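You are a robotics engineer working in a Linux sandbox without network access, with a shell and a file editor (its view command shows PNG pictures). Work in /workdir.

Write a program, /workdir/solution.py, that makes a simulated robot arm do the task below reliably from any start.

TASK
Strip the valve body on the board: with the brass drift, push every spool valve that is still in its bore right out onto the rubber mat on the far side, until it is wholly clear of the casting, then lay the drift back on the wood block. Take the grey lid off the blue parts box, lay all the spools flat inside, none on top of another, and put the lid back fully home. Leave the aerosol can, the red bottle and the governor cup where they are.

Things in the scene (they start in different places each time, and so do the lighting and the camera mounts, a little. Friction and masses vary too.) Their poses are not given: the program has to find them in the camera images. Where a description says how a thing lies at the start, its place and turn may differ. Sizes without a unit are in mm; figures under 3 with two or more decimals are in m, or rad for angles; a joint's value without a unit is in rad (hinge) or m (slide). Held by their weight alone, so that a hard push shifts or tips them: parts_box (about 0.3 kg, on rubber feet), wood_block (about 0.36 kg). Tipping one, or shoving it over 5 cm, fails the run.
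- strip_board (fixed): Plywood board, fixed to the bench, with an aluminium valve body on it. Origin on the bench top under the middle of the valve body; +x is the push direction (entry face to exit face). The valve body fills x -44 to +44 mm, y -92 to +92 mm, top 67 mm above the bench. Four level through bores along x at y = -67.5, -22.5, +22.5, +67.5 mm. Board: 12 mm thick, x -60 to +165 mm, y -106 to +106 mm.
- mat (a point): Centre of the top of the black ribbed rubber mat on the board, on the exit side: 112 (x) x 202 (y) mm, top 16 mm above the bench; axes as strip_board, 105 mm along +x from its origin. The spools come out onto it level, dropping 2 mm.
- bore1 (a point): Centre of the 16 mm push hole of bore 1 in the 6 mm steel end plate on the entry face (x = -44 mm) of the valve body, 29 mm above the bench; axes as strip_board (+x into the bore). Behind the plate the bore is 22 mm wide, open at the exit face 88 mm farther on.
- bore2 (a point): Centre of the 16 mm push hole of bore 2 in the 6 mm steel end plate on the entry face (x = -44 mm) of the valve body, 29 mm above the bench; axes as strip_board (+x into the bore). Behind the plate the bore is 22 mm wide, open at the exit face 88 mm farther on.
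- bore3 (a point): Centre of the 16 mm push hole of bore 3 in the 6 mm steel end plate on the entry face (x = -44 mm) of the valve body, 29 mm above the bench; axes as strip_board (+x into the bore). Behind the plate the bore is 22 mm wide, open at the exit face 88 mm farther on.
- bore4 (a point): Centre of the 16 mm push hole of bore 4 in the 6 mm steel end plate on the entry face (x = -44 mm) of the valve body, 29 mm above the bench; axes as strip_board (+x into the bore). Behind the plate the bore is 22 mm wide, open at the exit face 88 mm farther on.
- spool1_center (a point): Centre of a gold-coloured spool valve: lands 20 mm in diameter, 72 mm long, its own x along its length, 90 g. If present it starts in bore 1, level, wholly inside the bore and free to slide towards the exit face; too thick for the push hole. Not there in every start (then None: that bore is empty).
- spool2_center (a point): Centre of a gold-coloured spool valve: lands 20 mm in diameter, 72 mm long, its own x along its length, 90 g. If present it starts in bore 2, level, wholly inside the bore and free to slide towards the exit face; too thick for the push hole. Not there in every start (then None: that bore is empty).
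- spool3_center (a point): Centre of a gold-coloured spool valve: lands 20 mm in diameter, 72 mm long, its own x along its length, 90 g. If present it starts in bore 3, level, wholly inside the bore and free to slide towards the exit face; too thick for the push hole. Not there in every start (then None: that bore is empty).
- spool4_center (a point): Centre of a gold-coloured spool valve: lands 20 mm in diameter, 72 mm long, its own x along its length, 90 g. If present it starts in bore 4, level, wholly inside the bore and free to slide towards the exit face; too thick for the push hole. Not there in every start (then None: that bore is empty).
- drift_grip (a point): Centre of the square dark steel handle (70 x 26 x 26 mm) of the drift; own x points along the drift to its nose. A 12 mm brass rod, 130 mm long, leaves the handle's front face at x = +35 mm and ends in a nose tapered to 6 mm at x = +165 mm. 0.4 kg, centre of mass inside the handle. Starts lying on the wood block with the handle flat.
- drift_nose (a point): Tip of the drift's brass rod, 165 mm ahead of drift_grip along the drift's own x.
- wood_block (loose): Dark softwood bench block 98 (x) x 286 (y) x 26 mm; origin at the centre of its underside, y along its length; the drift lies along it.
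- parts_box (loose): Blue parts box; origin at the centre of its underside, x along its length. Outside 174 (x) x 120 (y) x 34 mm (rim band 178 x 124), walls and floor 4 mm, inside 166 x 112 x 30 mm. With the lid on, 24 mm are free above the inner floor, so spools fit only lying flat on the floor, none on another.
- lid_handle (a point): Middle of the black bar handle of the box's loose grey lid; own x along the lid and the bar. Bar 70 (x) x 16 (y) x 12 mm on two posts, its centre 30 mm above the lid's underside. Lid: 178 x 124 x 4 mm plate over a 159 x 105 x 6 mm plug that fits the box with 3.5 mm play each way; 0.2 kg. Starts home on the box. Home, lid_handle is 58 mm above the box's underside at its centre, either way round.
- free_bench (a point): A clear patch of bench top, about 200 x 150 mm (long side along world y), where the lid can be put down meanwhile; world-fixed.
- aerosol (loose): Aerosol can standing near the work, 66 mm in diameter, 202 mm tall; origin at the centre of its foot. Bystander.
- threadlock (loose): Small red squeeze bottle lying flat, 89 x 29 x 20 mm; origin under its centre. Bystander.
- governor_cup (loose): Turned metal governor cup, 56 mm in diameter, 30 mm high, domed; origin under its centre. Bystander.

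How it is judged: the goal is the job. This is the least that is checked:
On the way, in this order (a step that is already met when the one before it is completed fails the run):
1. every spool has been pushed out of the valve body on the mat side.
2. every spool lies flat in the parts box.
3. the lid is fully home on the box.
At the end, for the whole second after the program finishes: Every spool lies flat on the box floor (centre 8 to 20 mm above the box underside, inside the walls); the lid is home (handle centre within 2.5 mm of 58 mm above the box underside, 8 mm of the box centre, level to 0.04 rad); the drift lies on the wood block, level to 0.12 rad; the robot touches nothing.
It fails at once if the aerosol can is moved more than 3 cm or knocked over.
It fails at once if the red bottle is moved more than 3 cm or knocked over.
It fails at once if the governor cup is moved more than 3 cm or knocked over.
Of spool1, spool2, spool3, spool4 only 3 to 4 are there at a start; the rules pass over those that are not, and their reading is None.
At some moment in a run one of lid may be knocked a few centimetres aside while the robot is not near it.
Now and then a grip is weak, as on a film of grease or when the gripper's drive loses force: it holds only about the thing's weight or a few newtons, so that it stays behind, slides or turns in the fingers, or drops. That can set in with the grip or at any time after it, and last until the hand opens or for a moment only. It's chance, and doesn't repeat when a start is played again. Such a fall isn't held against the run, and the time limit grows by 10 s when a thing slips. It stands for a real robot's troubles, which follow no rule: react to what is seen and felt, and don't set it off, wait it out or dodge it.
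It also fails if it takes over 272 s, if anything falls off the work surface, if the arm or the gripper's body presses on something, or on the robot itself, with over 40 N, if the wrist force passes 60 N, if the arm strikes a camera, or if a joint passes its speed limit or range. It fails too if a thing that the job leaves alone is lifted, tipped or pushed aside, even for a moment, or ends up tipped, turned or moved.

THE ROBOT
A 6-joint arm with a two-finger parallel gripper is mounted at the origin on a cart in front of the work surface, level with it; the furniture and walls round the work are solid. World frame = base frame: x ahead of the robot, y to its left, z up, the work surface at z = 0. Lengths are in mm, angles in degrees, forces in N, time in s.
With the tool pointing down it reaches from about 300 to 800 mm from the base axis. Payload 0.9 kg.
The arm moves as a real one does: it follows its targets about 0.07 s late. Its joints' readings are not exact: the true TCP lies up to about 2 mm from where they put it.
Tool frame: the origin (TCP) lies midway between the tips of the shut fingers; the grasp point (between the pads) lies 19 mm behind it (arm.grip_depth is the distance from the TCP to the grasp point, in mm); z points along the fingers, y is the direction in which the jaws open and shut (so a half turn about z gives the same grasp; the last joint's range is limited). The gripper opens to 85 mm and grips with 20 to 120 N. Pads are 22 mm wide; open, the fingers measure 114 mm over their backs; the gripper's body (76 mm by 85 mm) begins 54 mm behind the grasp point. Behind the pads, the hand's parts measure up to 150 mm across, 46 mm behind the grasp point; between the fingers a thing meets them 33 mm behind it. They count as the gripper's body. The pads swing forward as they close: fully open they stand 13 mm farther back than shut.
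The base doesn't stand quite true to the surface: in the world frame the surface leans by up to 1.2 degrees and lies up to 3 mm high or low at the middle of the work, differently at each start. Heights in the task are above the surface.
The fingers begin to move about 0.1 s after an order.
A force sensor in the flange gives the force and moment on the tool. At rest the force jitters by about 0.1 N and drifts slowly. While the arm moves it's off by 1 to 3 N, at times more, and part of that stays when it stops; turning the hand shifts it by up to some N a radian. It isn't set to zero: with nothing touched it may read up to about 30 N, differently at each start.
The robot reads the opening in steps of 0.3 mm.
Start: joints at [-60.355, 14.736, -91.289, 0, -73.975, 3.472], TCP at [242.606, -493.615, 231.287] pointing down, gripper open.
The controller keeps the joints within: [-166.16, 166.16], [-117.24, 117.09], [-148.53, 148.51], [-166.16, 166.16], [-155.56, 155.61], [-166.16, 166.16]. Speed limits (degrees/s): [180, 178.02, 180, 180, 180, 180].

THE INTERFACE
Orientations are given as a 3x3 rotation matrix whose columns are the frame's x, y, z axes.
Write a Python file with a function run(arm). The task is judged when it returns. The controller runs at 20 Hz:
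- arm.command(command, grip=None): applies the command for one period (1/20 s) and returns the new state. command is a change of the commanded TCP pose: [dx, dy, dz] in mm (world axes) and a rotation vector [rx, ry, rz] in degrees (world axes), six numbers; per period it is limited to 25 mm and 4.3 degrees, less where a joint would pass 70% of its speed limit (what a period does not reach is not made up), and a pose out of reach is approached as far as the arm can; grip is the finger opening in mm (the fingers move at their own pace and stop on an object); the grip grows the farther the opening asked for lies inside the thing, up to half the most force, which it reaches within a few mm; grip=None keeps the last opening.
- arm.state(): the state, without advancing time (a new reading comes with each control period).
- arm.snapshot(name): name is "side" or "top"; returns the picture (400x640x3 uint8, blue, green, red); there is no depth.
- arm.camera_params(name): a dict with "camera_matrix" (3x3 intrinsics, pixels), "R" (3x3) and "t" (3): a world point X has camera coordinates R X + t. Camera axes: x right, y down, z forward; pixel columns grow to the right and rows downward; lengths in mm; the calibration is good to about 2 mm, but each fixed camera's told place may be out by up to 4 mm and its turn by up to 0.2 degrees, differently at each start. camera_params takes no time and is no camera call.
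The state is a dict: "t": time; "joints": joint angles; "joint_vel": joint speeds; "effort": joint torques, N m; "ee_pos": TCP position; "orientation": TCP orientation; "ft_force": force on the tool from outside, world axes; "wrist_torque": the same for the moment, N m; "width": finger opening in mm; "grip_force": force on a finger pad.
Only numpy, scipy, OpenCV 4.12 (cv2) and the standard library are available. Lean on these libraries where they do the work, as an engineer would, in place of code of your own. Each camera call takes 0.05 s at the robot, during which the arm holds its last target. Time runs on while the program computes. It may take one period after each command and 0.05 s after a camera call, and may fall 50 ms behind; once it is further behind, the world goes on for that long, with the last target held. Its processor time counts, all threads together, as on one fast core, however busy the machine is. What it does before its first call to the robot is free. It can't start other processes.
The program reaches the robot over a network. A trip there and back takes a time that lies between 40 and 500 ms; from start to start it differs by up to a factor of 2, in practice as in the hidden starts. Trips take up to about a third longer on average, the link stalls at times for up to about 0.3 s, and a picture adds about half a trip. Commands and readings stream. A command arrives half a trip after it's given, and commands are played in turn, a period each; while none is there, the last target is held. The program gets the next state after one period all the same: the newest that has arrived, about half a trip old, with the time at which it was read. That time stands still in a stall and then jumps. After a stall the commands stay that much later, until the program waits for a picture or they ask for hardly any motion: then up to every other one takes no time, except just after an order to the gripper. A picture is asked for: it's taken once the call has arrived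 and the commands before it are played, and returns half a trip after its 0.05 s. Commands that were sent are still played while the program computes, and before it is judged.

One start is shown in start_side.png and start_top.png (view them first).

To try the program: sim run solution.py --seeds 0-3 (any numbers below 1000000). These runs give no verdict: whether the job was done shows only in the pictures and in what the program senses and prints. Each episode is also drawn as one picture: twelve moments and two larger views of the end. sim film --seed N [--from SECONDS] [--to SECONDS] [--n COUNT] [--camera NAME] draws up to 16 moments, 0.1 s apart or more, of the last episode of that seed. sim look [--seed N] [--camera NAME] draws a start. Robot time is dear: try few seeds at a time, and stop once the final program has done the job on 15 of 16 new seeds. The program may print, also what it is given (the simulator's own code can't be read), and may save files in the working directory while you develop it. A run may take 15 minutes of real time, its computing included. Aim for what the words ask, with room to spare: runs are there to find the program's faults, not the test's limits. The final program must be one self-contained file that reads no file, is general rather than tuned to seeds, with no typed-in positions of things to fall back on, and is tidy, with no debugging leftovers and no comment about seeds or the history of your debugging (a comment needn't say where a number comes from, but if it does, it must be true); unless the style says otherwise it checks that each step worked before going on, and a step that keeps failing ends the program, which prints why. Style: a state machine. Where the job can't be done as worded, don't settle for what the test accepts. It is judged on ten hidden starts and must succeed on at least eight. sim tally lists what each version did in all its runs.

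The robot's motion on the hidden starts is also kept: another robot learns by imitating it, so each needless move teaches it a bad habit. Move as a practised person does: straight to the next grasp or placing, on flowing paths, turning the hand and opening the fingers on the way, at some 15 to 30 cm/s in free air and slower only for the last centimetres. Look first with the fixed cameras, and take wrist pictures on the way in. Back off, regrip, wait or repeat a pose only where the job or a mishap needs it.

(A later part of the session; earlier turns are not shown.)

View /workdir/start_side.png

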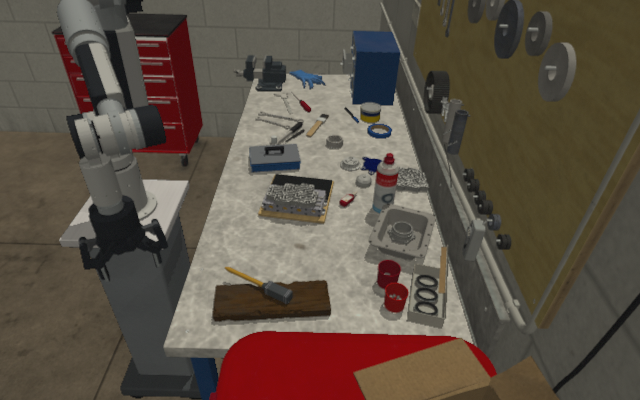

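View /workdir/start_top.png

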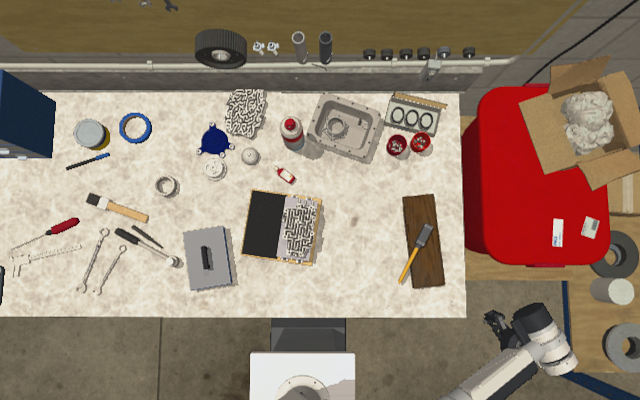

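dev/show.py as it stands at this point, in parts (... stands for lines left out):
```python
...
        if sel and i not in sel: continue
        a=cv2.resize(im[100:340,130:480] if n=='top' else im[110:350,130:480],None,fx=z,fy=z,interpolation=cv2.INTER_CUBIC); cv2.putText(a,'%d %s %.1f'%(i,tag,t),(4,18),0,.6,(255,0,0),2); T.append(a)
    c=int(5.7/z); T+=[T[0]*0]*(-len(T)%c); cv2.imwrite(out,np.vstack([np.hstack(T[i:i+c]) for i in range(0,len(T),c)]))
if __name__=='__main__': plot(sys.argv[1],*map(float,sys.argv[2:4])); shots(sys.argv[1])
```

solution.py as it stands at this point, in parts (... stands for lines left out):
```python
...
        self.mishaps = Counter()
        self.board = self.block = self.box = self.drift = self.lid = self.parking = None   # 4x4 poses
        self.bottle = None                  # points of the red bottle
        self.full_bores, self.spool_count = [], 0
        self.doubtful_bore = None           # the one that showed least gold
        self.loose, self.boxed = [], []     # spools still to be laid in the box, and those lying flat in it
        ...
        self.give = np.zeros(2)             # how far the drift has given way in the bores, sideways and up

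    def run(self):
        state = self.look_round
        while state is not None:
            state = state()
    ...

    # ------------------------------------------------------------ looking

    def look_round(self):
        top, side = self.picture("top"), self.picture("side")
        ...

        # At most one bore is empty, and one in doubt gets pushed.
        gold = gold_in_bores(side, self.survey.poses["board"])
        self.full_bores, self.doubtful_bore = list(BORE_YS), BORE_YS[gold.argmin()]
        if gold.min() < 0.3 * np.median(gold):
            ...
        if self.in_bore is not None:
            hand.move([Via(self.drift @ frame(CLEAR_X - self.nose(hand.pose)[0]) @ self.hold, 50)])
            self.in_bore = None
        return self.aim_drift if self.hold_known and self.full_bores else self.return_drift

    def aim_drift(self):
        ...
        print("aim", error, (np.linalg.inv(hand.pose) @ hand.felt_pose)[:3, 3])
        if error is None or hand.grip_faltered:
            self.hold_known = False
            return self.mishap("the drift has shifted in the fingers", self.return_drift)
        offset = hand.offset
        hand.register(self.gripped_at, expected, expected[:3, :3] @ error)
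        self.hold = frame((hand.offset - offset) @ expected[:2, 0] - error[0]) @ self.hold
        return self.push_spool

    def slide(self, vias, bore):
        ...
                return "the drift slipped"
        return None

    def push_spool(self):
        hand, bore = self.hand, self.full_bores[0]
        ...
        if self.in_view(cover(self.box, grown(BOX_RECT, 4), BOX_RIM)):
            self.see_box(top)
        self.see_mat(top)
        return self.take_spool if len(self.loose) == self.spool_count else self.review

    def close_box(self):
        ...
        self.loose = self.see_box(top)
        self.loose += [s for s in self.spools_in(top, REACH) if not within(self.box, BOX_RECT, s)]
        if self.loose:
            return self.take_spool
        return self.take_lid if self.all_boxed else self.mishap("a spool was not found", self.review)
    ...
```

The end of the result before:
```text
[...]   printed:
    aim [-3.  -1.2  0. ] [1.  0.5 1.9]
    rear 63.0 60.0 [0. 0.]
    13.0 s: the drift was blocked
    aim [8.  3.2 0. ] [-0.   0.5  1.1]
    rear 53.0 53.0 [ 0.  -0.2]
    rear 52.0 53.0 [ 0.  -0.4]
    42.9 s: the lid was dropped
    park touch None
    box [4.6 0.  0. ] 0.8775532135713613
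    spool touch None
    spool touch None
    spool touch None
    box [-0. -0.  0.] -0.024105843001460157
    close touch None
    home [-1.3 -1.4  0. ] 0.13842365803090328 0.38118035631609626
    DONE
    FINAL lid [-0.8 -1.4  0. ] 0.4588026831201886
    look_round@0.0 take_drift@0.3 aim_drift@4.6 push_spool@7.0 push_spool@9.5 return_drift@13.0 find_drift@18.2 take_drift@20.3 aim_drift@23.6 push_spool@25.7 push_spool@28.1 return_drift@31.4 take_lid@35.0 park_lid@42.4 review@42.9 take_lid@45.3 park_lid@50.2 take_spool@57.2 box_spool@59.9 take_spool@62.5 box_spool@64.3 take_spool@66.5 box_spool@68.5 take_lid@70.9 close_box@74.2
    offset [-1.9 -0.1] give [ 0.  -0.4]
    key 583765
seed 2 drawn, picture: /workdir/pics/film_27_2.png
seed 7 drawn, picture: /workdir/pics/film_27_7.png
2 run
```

```bash
cd /workdir; python3 dev/show.py 7; cp pics/a.png pics/c.png; cp pics/b.png pics/d.png; python3 dev/show.py 2
```

View /workdir/pics/c.png

View /workdir/pics/d.png

View /workdir/pics/a.png

View /workdir/pics/b.png

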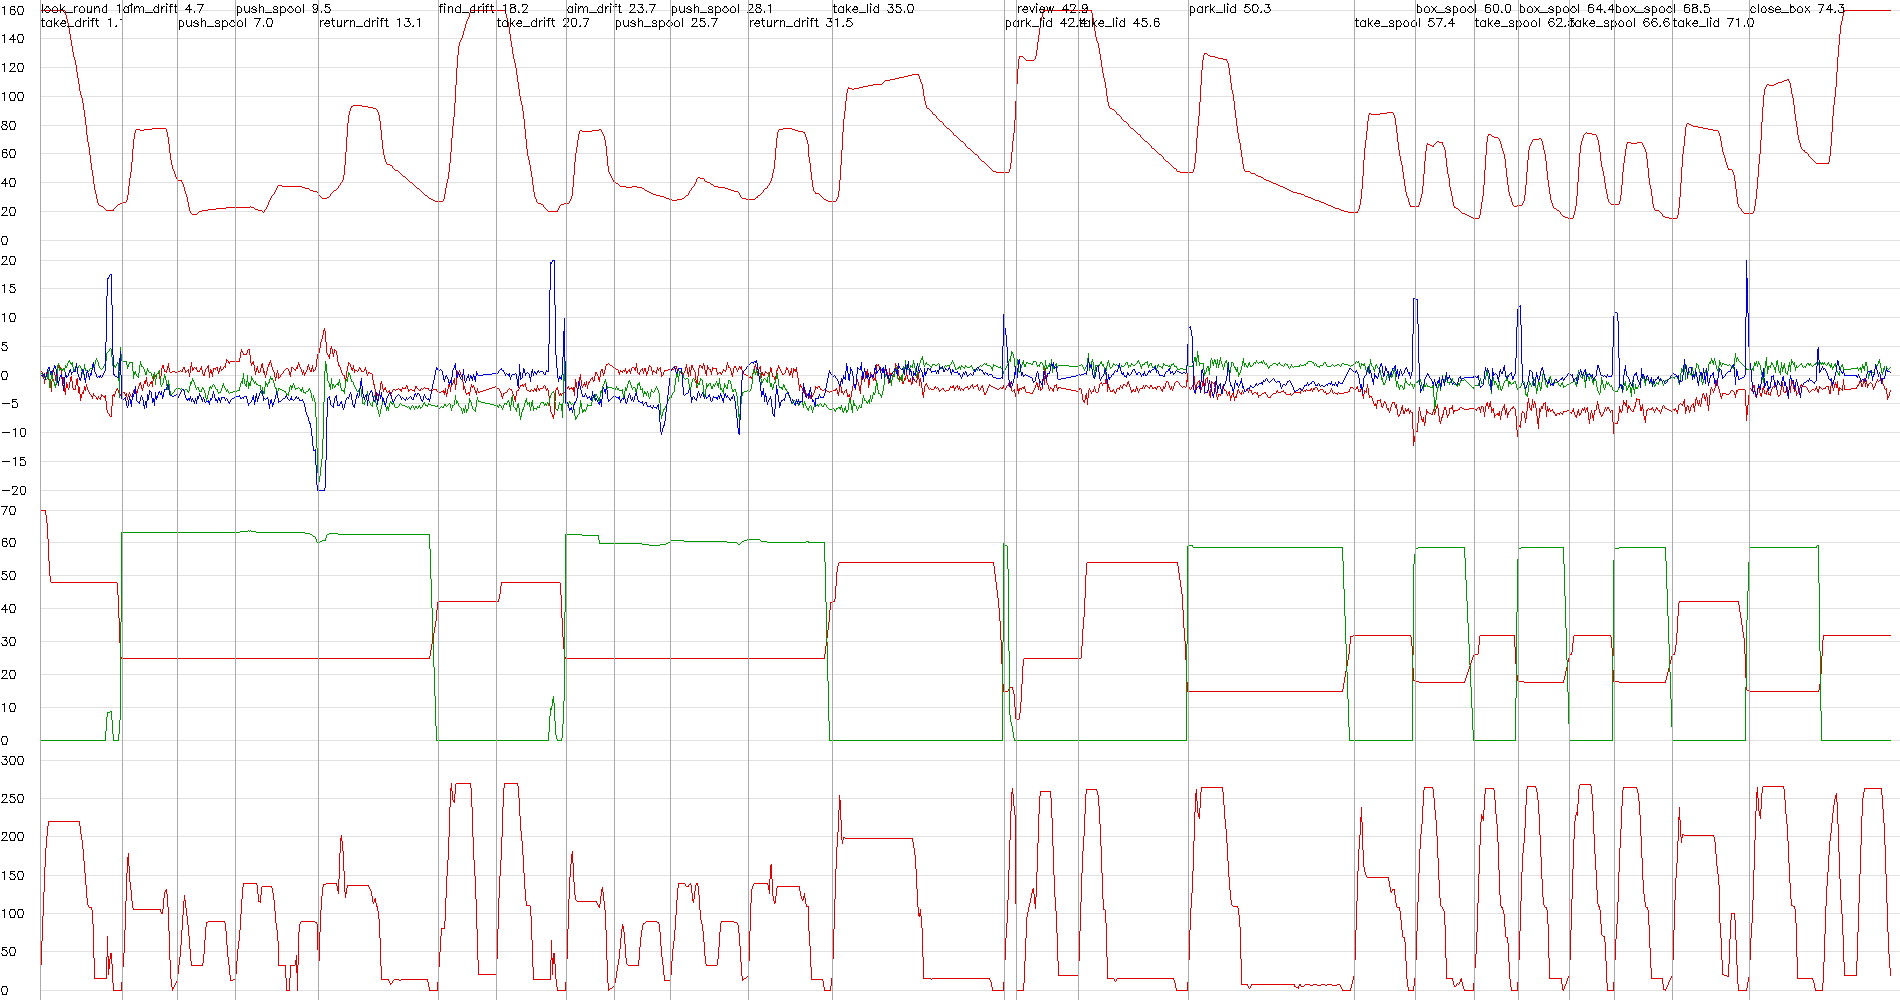

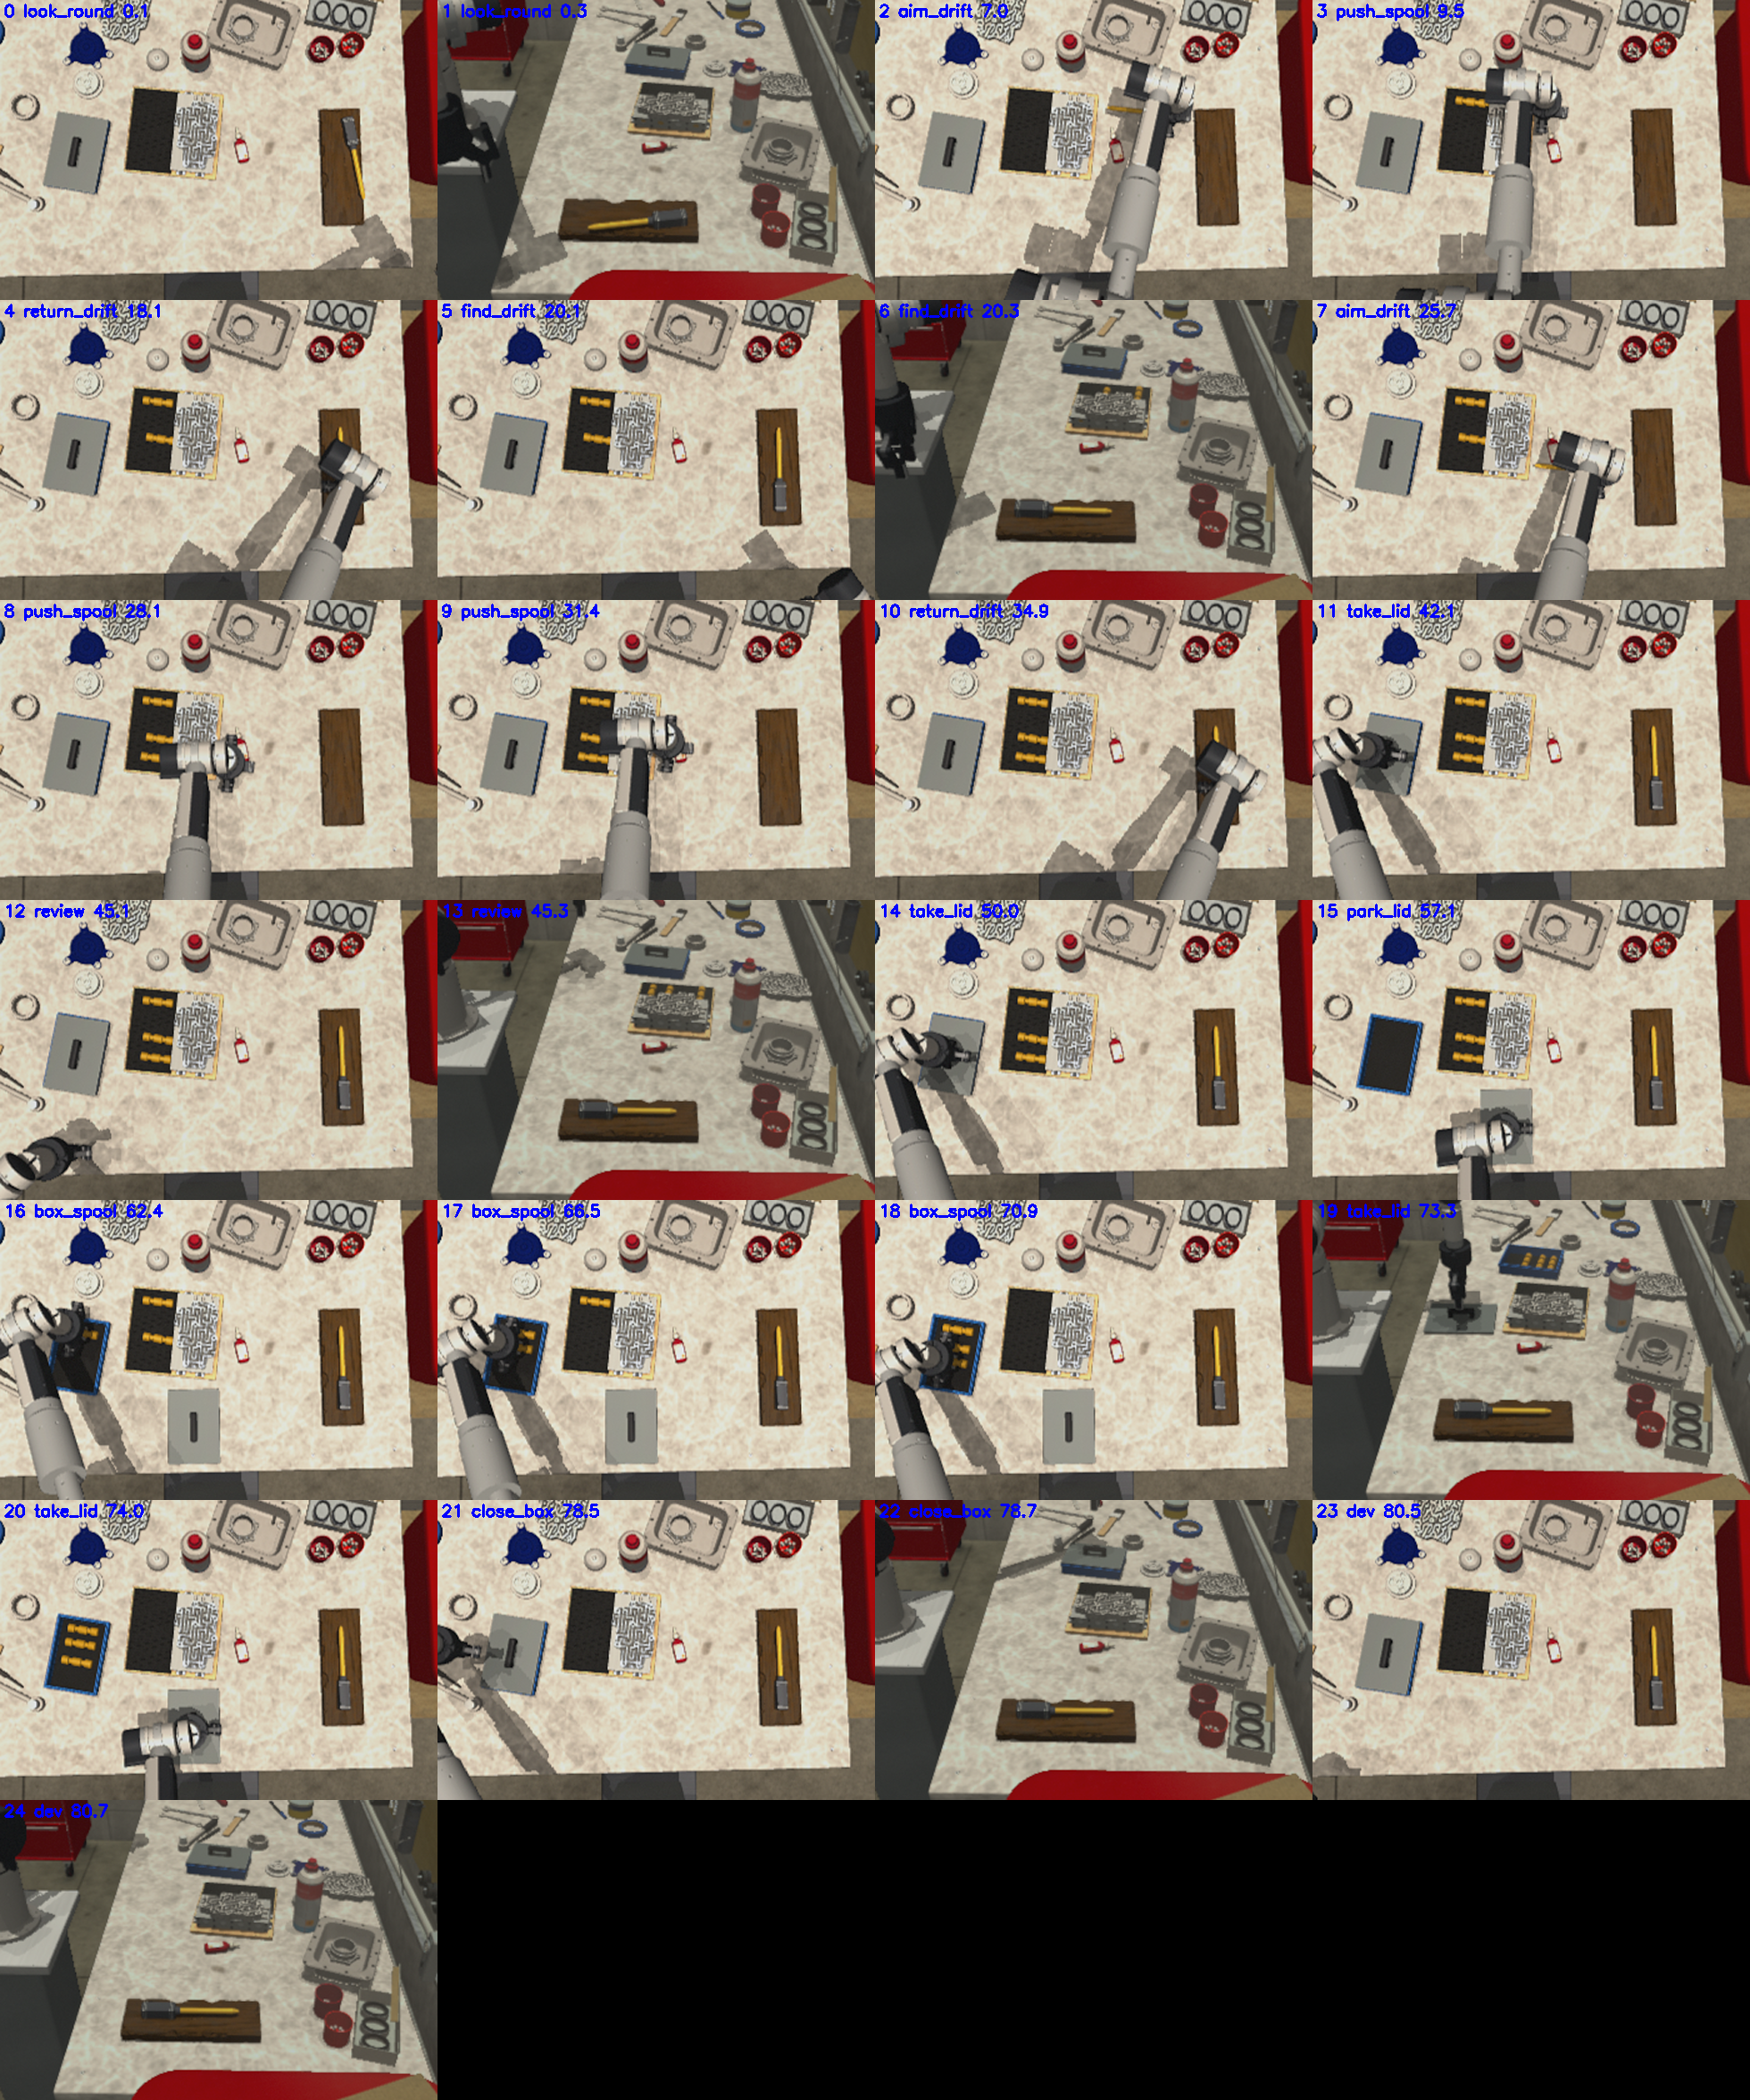

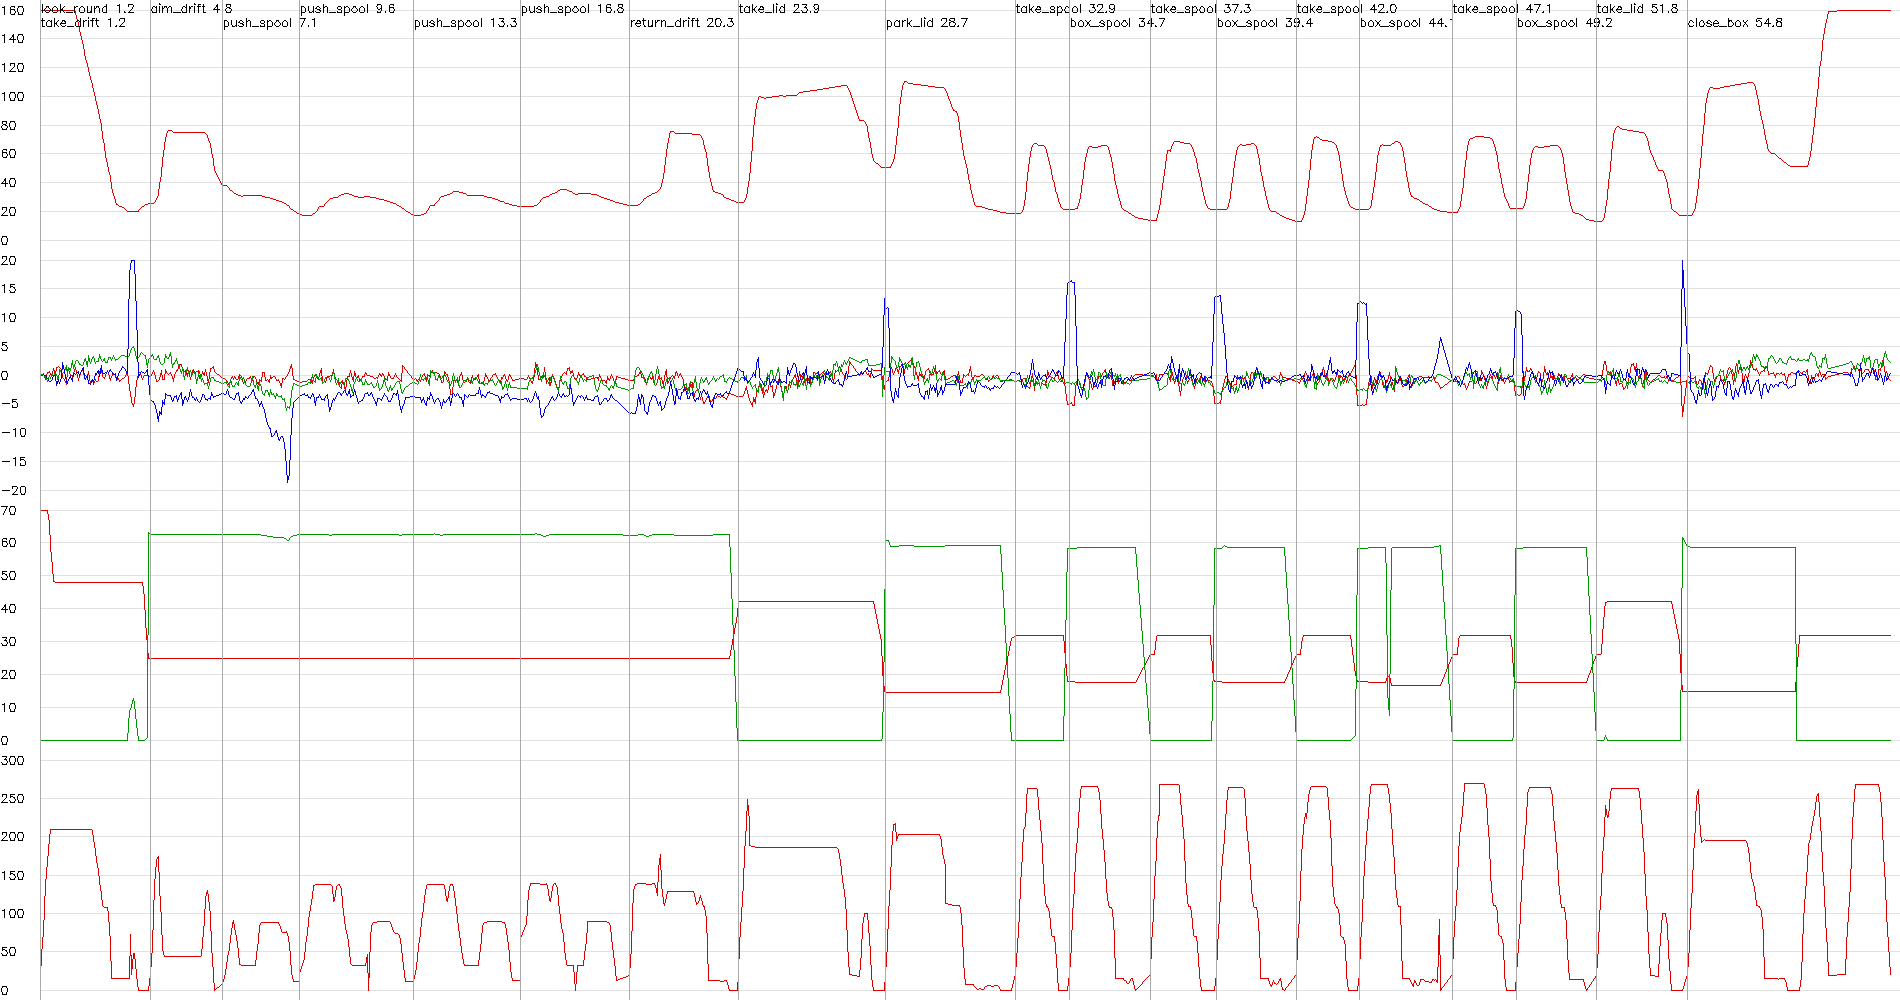

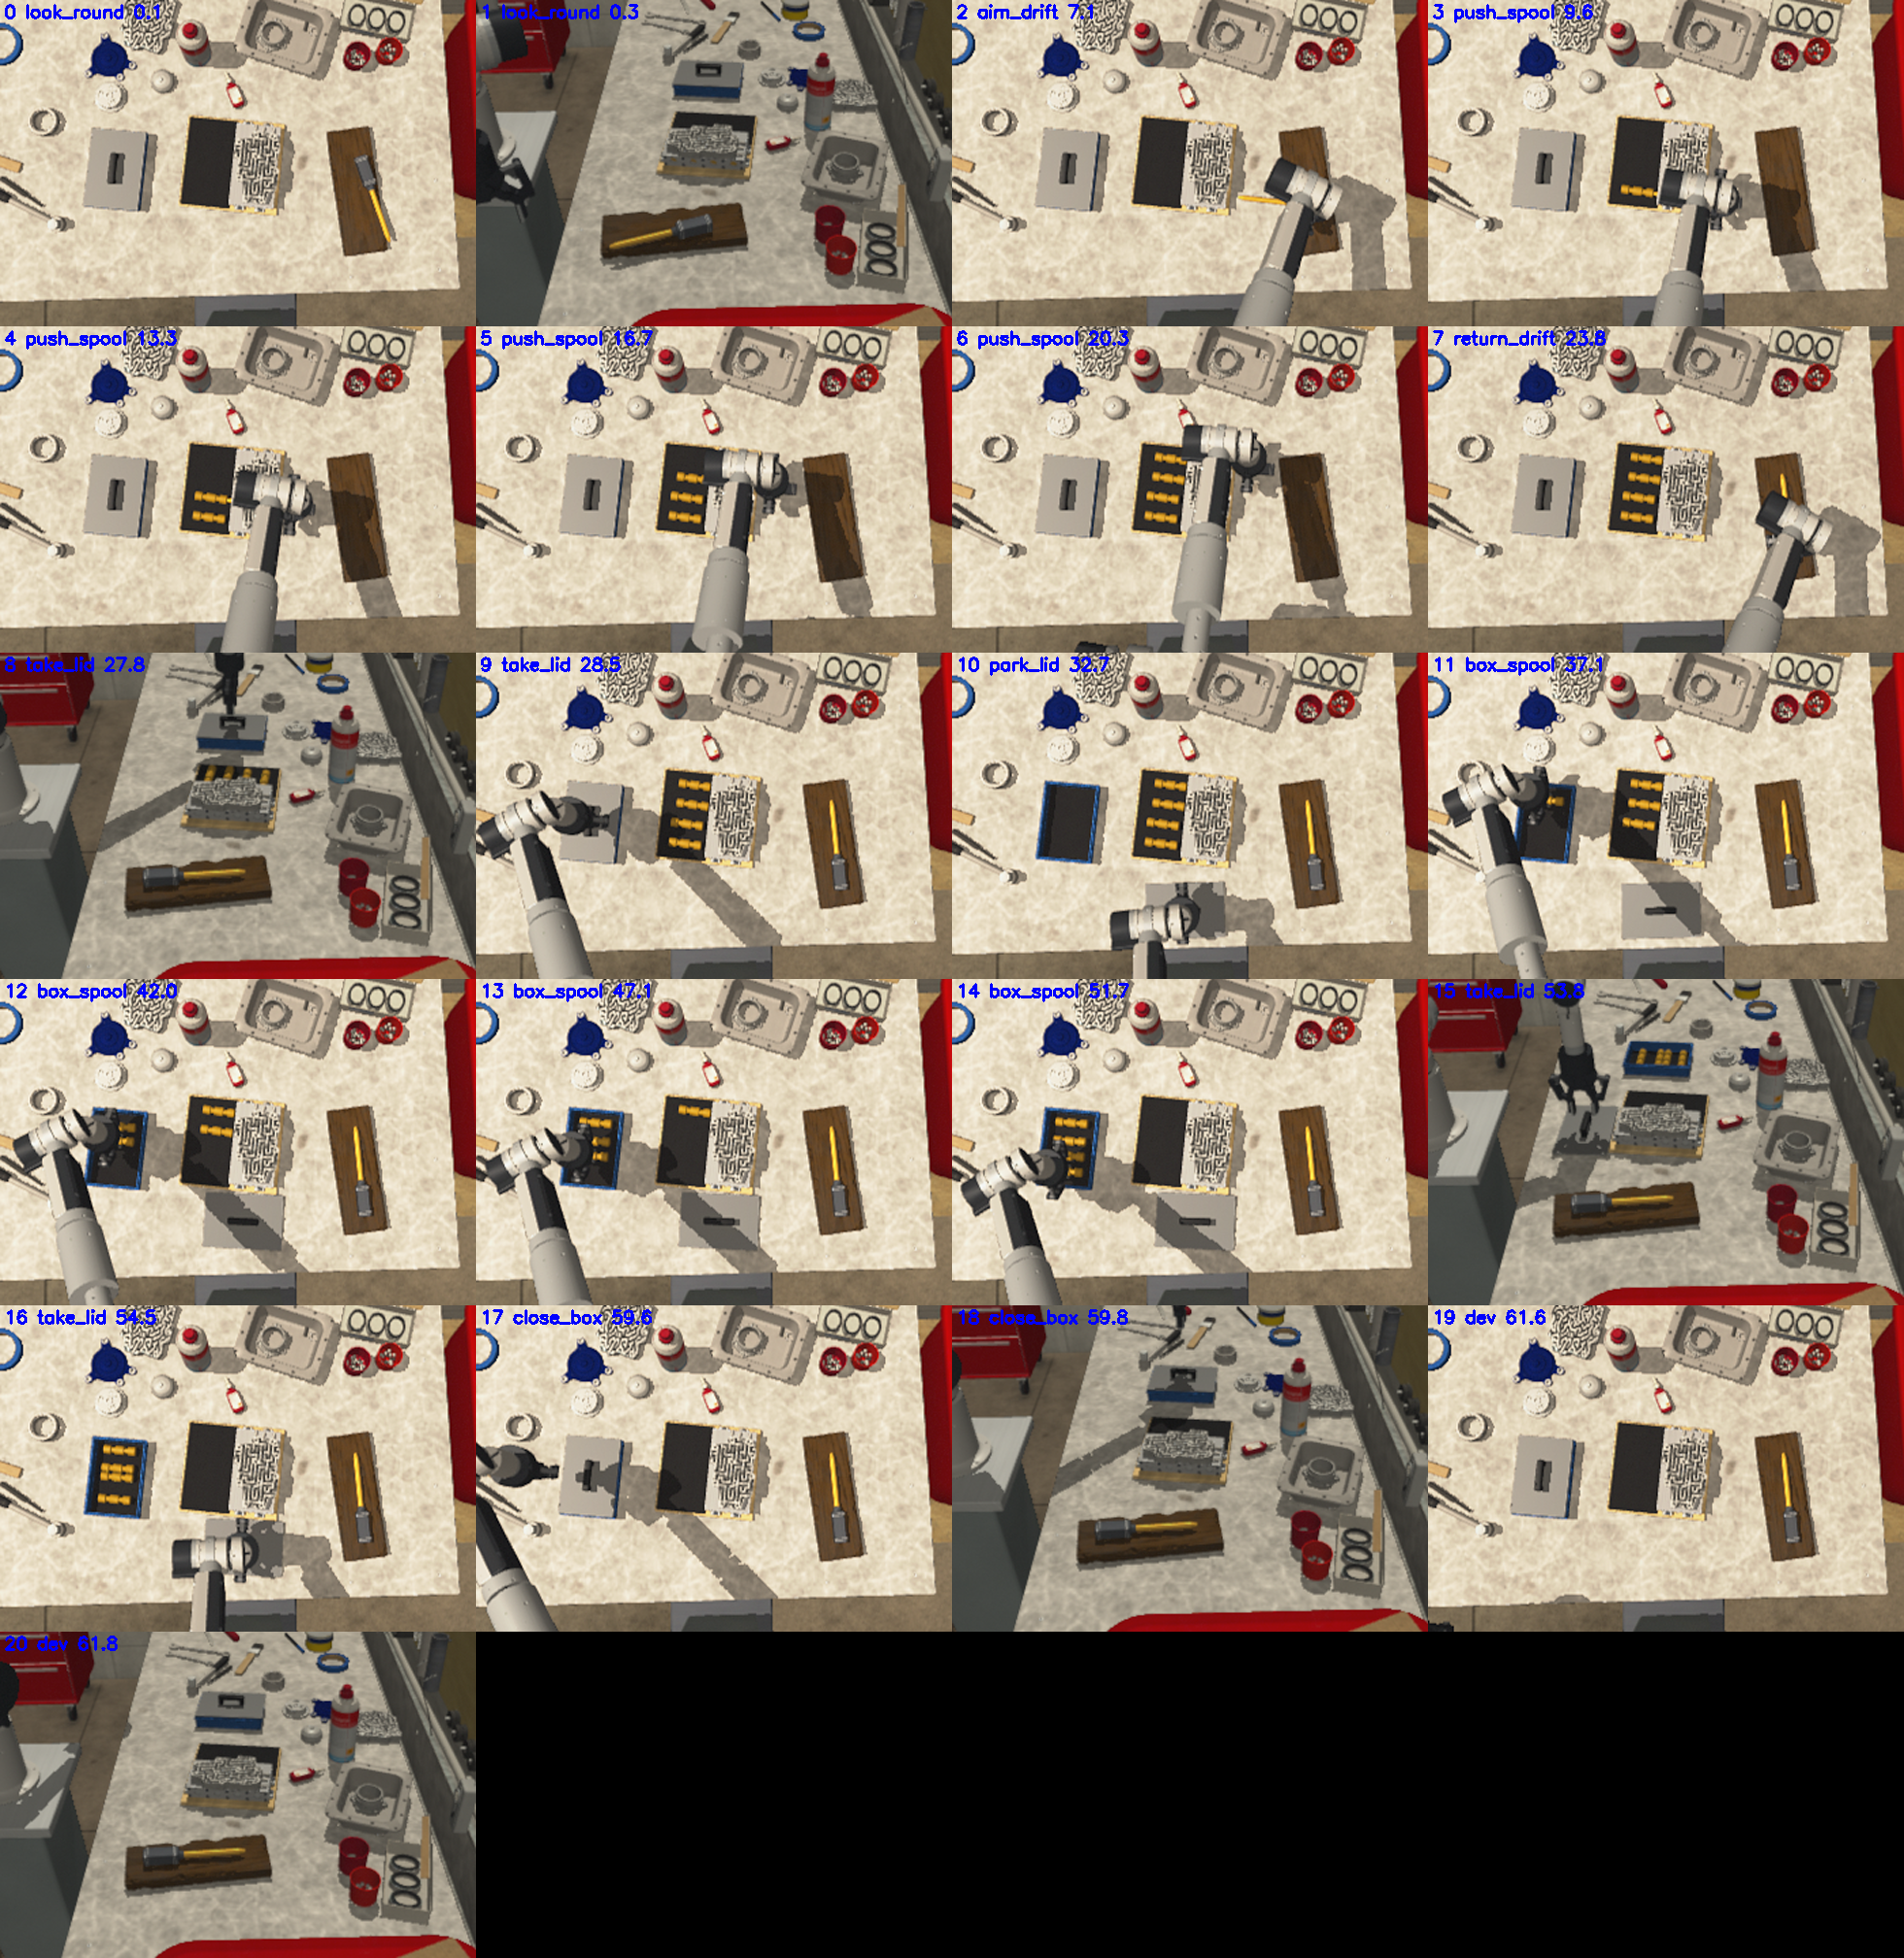

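```bash
cd /workdir; cat > dev/t_push.py <<'E'
exec(open('dev/show.py').read().split("if __name__")[0])
s=sys.argv[1]; L=load(s); R=L['rows']; M=L['marks']
for a,b in zip(M,M[1:]):
    if a[1]!='push_spool': continue
    v=a[2]; W=np.linalg.inv(v['board'])@frame(*a[4])@np.linalg.inv(a[3]); f0=None; print('push',v['full_bores'][0])
    for k in range(a[0],b[0]+8,2):
        st=R[k][3]; T=np.eye(4); T[:3,:3]=st['orientation']; T[:3,3]=st['ee_pos']; D=W@T@FINGERS_DOWN@np.linalg.inv(v['hold'])
        n=apply(D,(165,0,0)); d=D[:3,0]; h=n+d*(-41-n[0])/d[0]
        if n[0]<-48 or abs(n[1]-v['full_bores'][0])>6: f0=st['ft_force']; continue
        print('  %.2f nose %5.1f hole dy %4.1f dz %4.1f tilt %.1f'%(st['t'],n[0],h[1]-v['full_bores'][0],h[2]-29,-np.degrees(d[2])),W[:3,:3]@(st['ft_force']-f0))
E
python3 dev/t_push.py 7 | head -75
cat > dev/t_lid.py <<'E'
exec(open('dev/show.py').read().split("if __name__")[0])
import glob
def model2(eye):
    e=shut_lid_model(eye)
    return e+outline(eye,-89,89,-62,62,6,10,'light',0)[:2] if overhead(eye) else e
for f in sorted(glob.glob('data/r[0-9]*.pkl')):
    s=f[6:-4]; L=load(s); m=L['marks'][-1]; c=Camera(L['p']['top']); c.mount(m[5][:6]*Survey.PRIOR[:6],m[3]); w=m[2]['whites']['top']
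    box=[m for m in L['marks'] if m[1]=='take_spool'][0][2]['box']; print(s,'survey',local(box,L['marks'][2][2]['box'][:2,3]))
    for t,tag,n,im,st in L['shots']:
        if n=='top' and tag in('look_round','return_drift','aim_drift'):
            top=Picture(c,im,w); p0=find_lid(top,28,REACH); o=[local(box,p0)[:2]]
            for mod in (shut_lid_model,model2):
                p,tr=fit([top],mod,p0,ON_PLANE,(2.,)); o+=[np.r_[local(box,p)[:2],wrap(p[3]-numbers(box)[3],np.pi)/DEG],misfit(tr,frame(*p))[::2]]
            print('  ',tag,*o)
E
python3 dev/t_lid.py
```

```text
push -67.5
  7.74 nose -46.5 hole dy  1.1 dz -2.6 tilt 0.0 [-0.1  0.9 -0.4]
  7.84 nose -43.7 hole dy  0.9 dz -2.4 tilt 0.0 [-1.2  0.8 -0.4]
  7.94 nose -41.2 hole dy  0.3 dz -1.2 tilt 0.0 [-0.9  1.5  0.5]
  8.04 nose -38.2 hole dy  0.0 dz -0.3 tilt 0.1 [-1.6  0.6  0.5]
  8.13 nose -35.2 hole dy -0.1 dz  0.0 tilt 0.1 [-1.2  2.1  0.6]
  8.24 nose -31.7 hole dy -0.1 dz  0.2 tilt 0.1 [-2.2  1.  -0.2]
  8.34 nose -27.4 hole dy -0.2 dz  0.2 tilt 0.1 [-1.8  0.3  0.2]
  8.44 nose -19.7 hole dy -0.2 dz  0.3 tilt 0.1 [-0.6  1.2  0.5]
  8.54 nose -10.2 hole dy -0.1 dz  0.4 tilt 0.1 [-0.7  2.3  0.8]
  8.64 nose  -1.0 hole dy -0.2 dz  0.5 tilt 0.1 [-0.8  1.1  0.2]
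  8.74 nose   7.9 hole dy -0.2 dz  0.5 tilt 0.1 [-1.2  0.8 -0.3]
  8.84 nose  16.7 hole dy -0.2 dz  0.5 tilt 0.1 [-1.7  1.2  0.4]
  8.93 nose  24.8 hole dy -0.2 dz  0.5 tilt 0.1 [-1.2  1.2  0.6]
  9.04 nose  34.2 hole dy -0.3 dz  0.5 tilt 0.1 [-0.9  0.6  0.6]
  9.14 nose  43.1 hole dy -0.4 dz  0.6 tilt 0.1 [-1.4 -0.7  0.5]
  9.24 nose  51.7 hole dy -0.5 dz  0.7 tilt 0.1 [-1.8 -0.1 -0.3]
  9.52 nose  60.3 hole dy -0.6 dz  0.7 tilt 0.1 [-1.5 -0.3  0.8]
  9.62 nose  60.3 hole dy -0.6 dz  0.7 tilt 0.1 [-1.3 -0.4  0.8]
  9.72 nose  59.8 hole dy -0.5 dz  0.7 tilt 0.1 [ 0.  -1.4  0.5]
  9.82 nose  54.6 hole dy -0.5 dz  0.8 tilt 0.1 [ 0.2 -1.9  0.6]
push 22.5
  11.82 nose -46.6 hole dy -0.1 dz -0.3 tilt 6.9 [ 1.   0.7 -0.8]
  11.92 nose -43.0 hole dy -0.2 dz  0.2 tilt 6.9 [ 1.4  0.  -0.1]
  12.02 nose -39.5 hole dy -0.2 dz  0.6 tilt 6.9 [ 1.9  0.3 -0.9]
  12.12 nose -37.7 hole dy -0.2 dz  0.7 tilt 6.9 [ 1.2 -0.1 -0.2]
  12.22 nose -34.9 hole dy -0.2 dz  0.8 tilt 6.9 [ 1.3 -0.9 -0.3]
  12.32 nose -31.5 hole dy -0.2 dz  0.9 tilt 6.9 [ 0.5  0.2 -0.8]
  12.42 nose -26.9 hole dy -0.1 dz  1.1 tilt 6.9 [ 0.4  0.4 -1.1]
  12.52 nose -19.3 hole dy  0.0 dz  1.5 tilt 6.9 [ 0.2  0.8 -2.1]
  12.62 nose -10.4 hole dy  0.2 dz  1.8 tilt 6.9 [ 0.7 -0.7 -3.8]
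  12.72 nose  -1.1 hole dy  0.2 dz  2.2 tilt 6.8 [ 0.5  0.7 -4.7]
  12.82 nose   7.9 hole dy  0.1 dz  2.6 tilt 6.8 [-1.  -0.6 -7.7]
  12.92 nose  16.9 hole dy -0.3 dz  3.2 tilt 6.6 [-1.7 -0.  -9.4]
  13.02 nose  24.3 hole dy -0.4 dz  3.4 tilt 6.5 [-12.1  -3.7 -17.5]
  13.12 nose  31.8 hole dy -0.4 dz  2.6 tilt 6.3 [-14.9  -4.2 -17.7]
  13.22 nose  40.4 hole dy -0.4 dz  2.0 tilt 5.7 [-10.2  -6.4 -16.7]
  13.32 nose  43.2 hole dy -0.5 dz  1.9 tilt 5.4 [  2.8  -6.5 -17.8]
  13.42 nose  39.2 hole dy -0.7 dz  1.8 tilt 5.6 [ 5.3 -2.4 -7.1]
push 67.5
  26.41 nose -46.2 hole dy  0.5 dz -0.8 tilt 6.8 [-0.2  0.5  0. ]
  26.50 nose -44.3 hole dy  0.2 dz -0.3 tilt 6.8 [-1.2 -0.6 -0.2]
  26.61 nose -41.5 hole dy  0.1 dz  0.1 tilt 6.8 [-1.1 -0.1  0.5]
  26.71 nose -38.2 hole dy -0.0 dz  0.4 tilt 6.7 [-0.5  0.4 -0.3]
  26.81 nose -34.6 hole dy -0.1 dz  0.7 tilt 6.6 [-0.2  0.8 -0.9]
  26.91 nose -31.3 hole dy  0.0 dz  0.8 tilt 6.5 [-1.2 -0.3 -0.9]
  27.01 nose -25.8 hole dy -0.0 dz  1.2 tilt 6.2 [-1.7 -0.4 -1.2]
  27.10 nose -18.1 hole dy -0.2 dz  2.0 tilt 5.8 [-2.4  0.7 -0.9]
  27.21 nose  -8.5 hole dy -0.3 dz  2.6 tilt 5.4 [-2.7 -1.1 -1.6]
  27.31 nose   0.5 hole dy -0.2 dz  2.5 tilt 5.4 [-1.3 -0.6 -1.9]
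  27.41 nose   9.6 hole dy -0.2 dz  2.6 tilt 5.4 [-1.8 -0.1 -1.5]
  27.51 nose  18.6 hole dy -0.2 dz  2.7 tilt 5.3 [-0.8  0.5 -2. ]
  27.61 nose  27.4 hole dy -0.4 dz  3.1 tilt 5.3 [-1.5 -0.1 -1.3]
  27.71 nose  35.9 hole dy -0.4 dz  3.5 tilt 5.3 [-5.  -0.9 -5.4]
  27.81 nose  44.1 hole dy -0.2 dz  3.7 tilt 5.1 [-5.   0.3 -4.9]
  28.12 nose  52.9 hole dy  0.3 dz  2.7 tilt 4.7 [-2.3 -0.3  4. ]
  28.23 nose  52.9 hole dy  0.3 dz  2.5 tilt 4.8 [-1.9 -0.4  5. ]
  28.32 nose  52.6 hole dy  0.3 dz  2.5 tilt 4.7 [ 0.6 -0.6  4.7]
  28.42 nose  48.7 hole dy  0.3 dz  2.2 tilt 4.8 [1.8 0.3 4.1]
push 22.5
  29.82 nose -45.7 hole dy -1.6 dz  1.2 tilt 7.0 [ 0.4  0.8 -0.4]
  29.92 nose -42.6 hole dy -0.6 dz  0.6 tilt 6.9 [-0.4  0.4 -0.5]
  30.02 nose -39.1 hole dy  0.0 dz  0.2 tilt 6.9 [-0.1  0.6 -0.1]
  30.12 nose -35.8 hole dy  0.4 dz -0.1 tilt 6.9 [ 0.2  1.6 -0.4]
  30.23 nose -32.6 hole dy  0.7 dz -0.2 tilt 6.9 [ 1.3  1.4 -0.2]
  30.32 nose -28.7 hole dy  0.4 dz  0.1 tilt 6.9 [-0.5  1.5  0.2]
  30.43 nose -21.6 hole dy  0.0 dz  1.0 tilt 6.8 [0.5 0.9 0.4]
  30.52 nose -12.3 hole dy  0.0 dz  1.8 tilt 6.7 [-0.4  0.5 -0.1]
  30.62 nose  -3.1 hole dy -0.1 dz  2.2 tilt 6.7 [ 1.1  0.6 -0. ]
  30.73 nose   5.8 hole dy -0.1 dz  2.4 tilt 6.7 [-0.1  1.3 -0.1]
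  30.82 nose  14.7 hole dy -0.3 dz  2.9 tilt 6.6 [-0.9  0.8  0.5]
  30.93 nose  23.5 hole dy -0.7 dz  3.6 tilt 6.4 [-0.5  0.1 -1.2]
  31.02 nose  31.6 hole dy -0.5 dz  4.0 tilt 6.2 [-5.   0.3 -6. ]
  31.12 nose  40.1 hole dy  0.1 dz  3.4 tilt 5.7 [-3.9  0.2 -1.3]
  31.23 nose  48.1 hole dy  0.7 dz  2.7 tilt 5.1 [-1.1  1.3  4.2]
0 survey [ 0.1 -0.7  0. ]
   look_round [-0.  -0.7] [ 0.1 -0.7  0.1] [-0.   0.  -0.2 -0.2] [-0.1 -0.7  0. ] [-0.   0.  -0.2 -0.1 -0.3 -0.8]
   aim_drift [-0.1 -0.7] [-0.  -0.7  0.1] [-0.   0.  -0.2 -0.2] [-0.1 -0.7  0.1] [-0.   0.  -0.2 -0.2 -0.3 -0.7]
   return_drift [-0.4 -0.7] [ 0.  -0.7  0.1] [-0.1  0.  -0.2 -0.2] [-0.1 -0.7  0.1] [-0.   0.  -0.3 -0.2 -0.3 -0.7]
1 survey [-0.2  0.5  0. ]
   look_round [-0.5  0.1] [-0.4  0.5 -0.1] [-0.1  0.1 -0.2 -0.2] [-0.5  0.5 -0.1] [-0.1  0.1 -0.3 -0.2 -0.5 -0.7]
   aim_drift [-0.4  0.1] [-0.3  0.5 -0.1] [-0.1  0.1 -0.3 -0.2] [-0.4  0.5 -0.1] [-0.1  0.1 -0.3 -0.2 -0.5 -0.7]
   return_drift [-0.4  0.1] [-0.3  0.5 -0.1] [-0.1  0.1 -0.2 -0.2] [-0.4  0.5 -0.1] [-0.1  0.1 -0.3 -0.2 -0.5 -0.7]
2 survey [-0.3  0.3  0. ]
   look_round [-0.2  0.1] [-0.2  0.2  0. ] [-0.1  0.1 -0.  -0. ] [-0.1  0.2  0. ] [-0.1  0.1  0.  -0.  -0.8 -0.5]
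   aim_drift [-0.2  0.1] [-0.2  0.2  0. ] [-0.1  0.1 -0.  -0. ] [-0.1  0.3  0. ] [-0.1  0.1  0.  -0.  -0.8 -0.5]
   return_drift [-0.2 -0. ] [-0.3  0.2  0.1] [-0.1  0.1 -0.  -0. ] [-0.2  0.2  0. ] [-0.1  0.1 -0.  -0.  -0.8 -0.6]
7 survey [-4.6 -0.   0. ]
   look_round [-4.3  1.9] [-4.4  0.  -0.2] [-0.1  0.1 -0.2 -0.2] [-4.3  0.  -0.2] [-0.1  0.1 -0.2 -0.2 -0.7 -0.4]
   aim_drift [-4.3  1.9] [-4.4  0.  -0.2] [-0.1  0.1 -0.2 -0.2] [-4.3  0.  -0.2] [-0.1  0.1 -0.2 -0.2 -0.7 -0.4]
   return_drift [1.4 1.1] [ 1.5 -0.8 -0.1] [-0.2  0.2 -0.2 -0.2] [ 1.4 -0.8 -0.1] [-0.2  0.2 -0.3 -0.2 -0.3 -1.5]
   aim_drift [1.4 1.2] [ 1.6 -0.8 -0.1] [-0.2  0.2 -0.2 -0.2] [ 1.4 -0.8 -0.1] [-0.2  0.2 -0.3 -0.2 -0.3 -1.5]
   return_drift [1.4 1.1] [ 1.5 -0.8 -0.1] [-0.2  0.2 -0.2 -0.2] [ 1.4 -0.8 -0.1] [-0.2  0.2 -0.3 -0.2 -0.3 -1.4]
```

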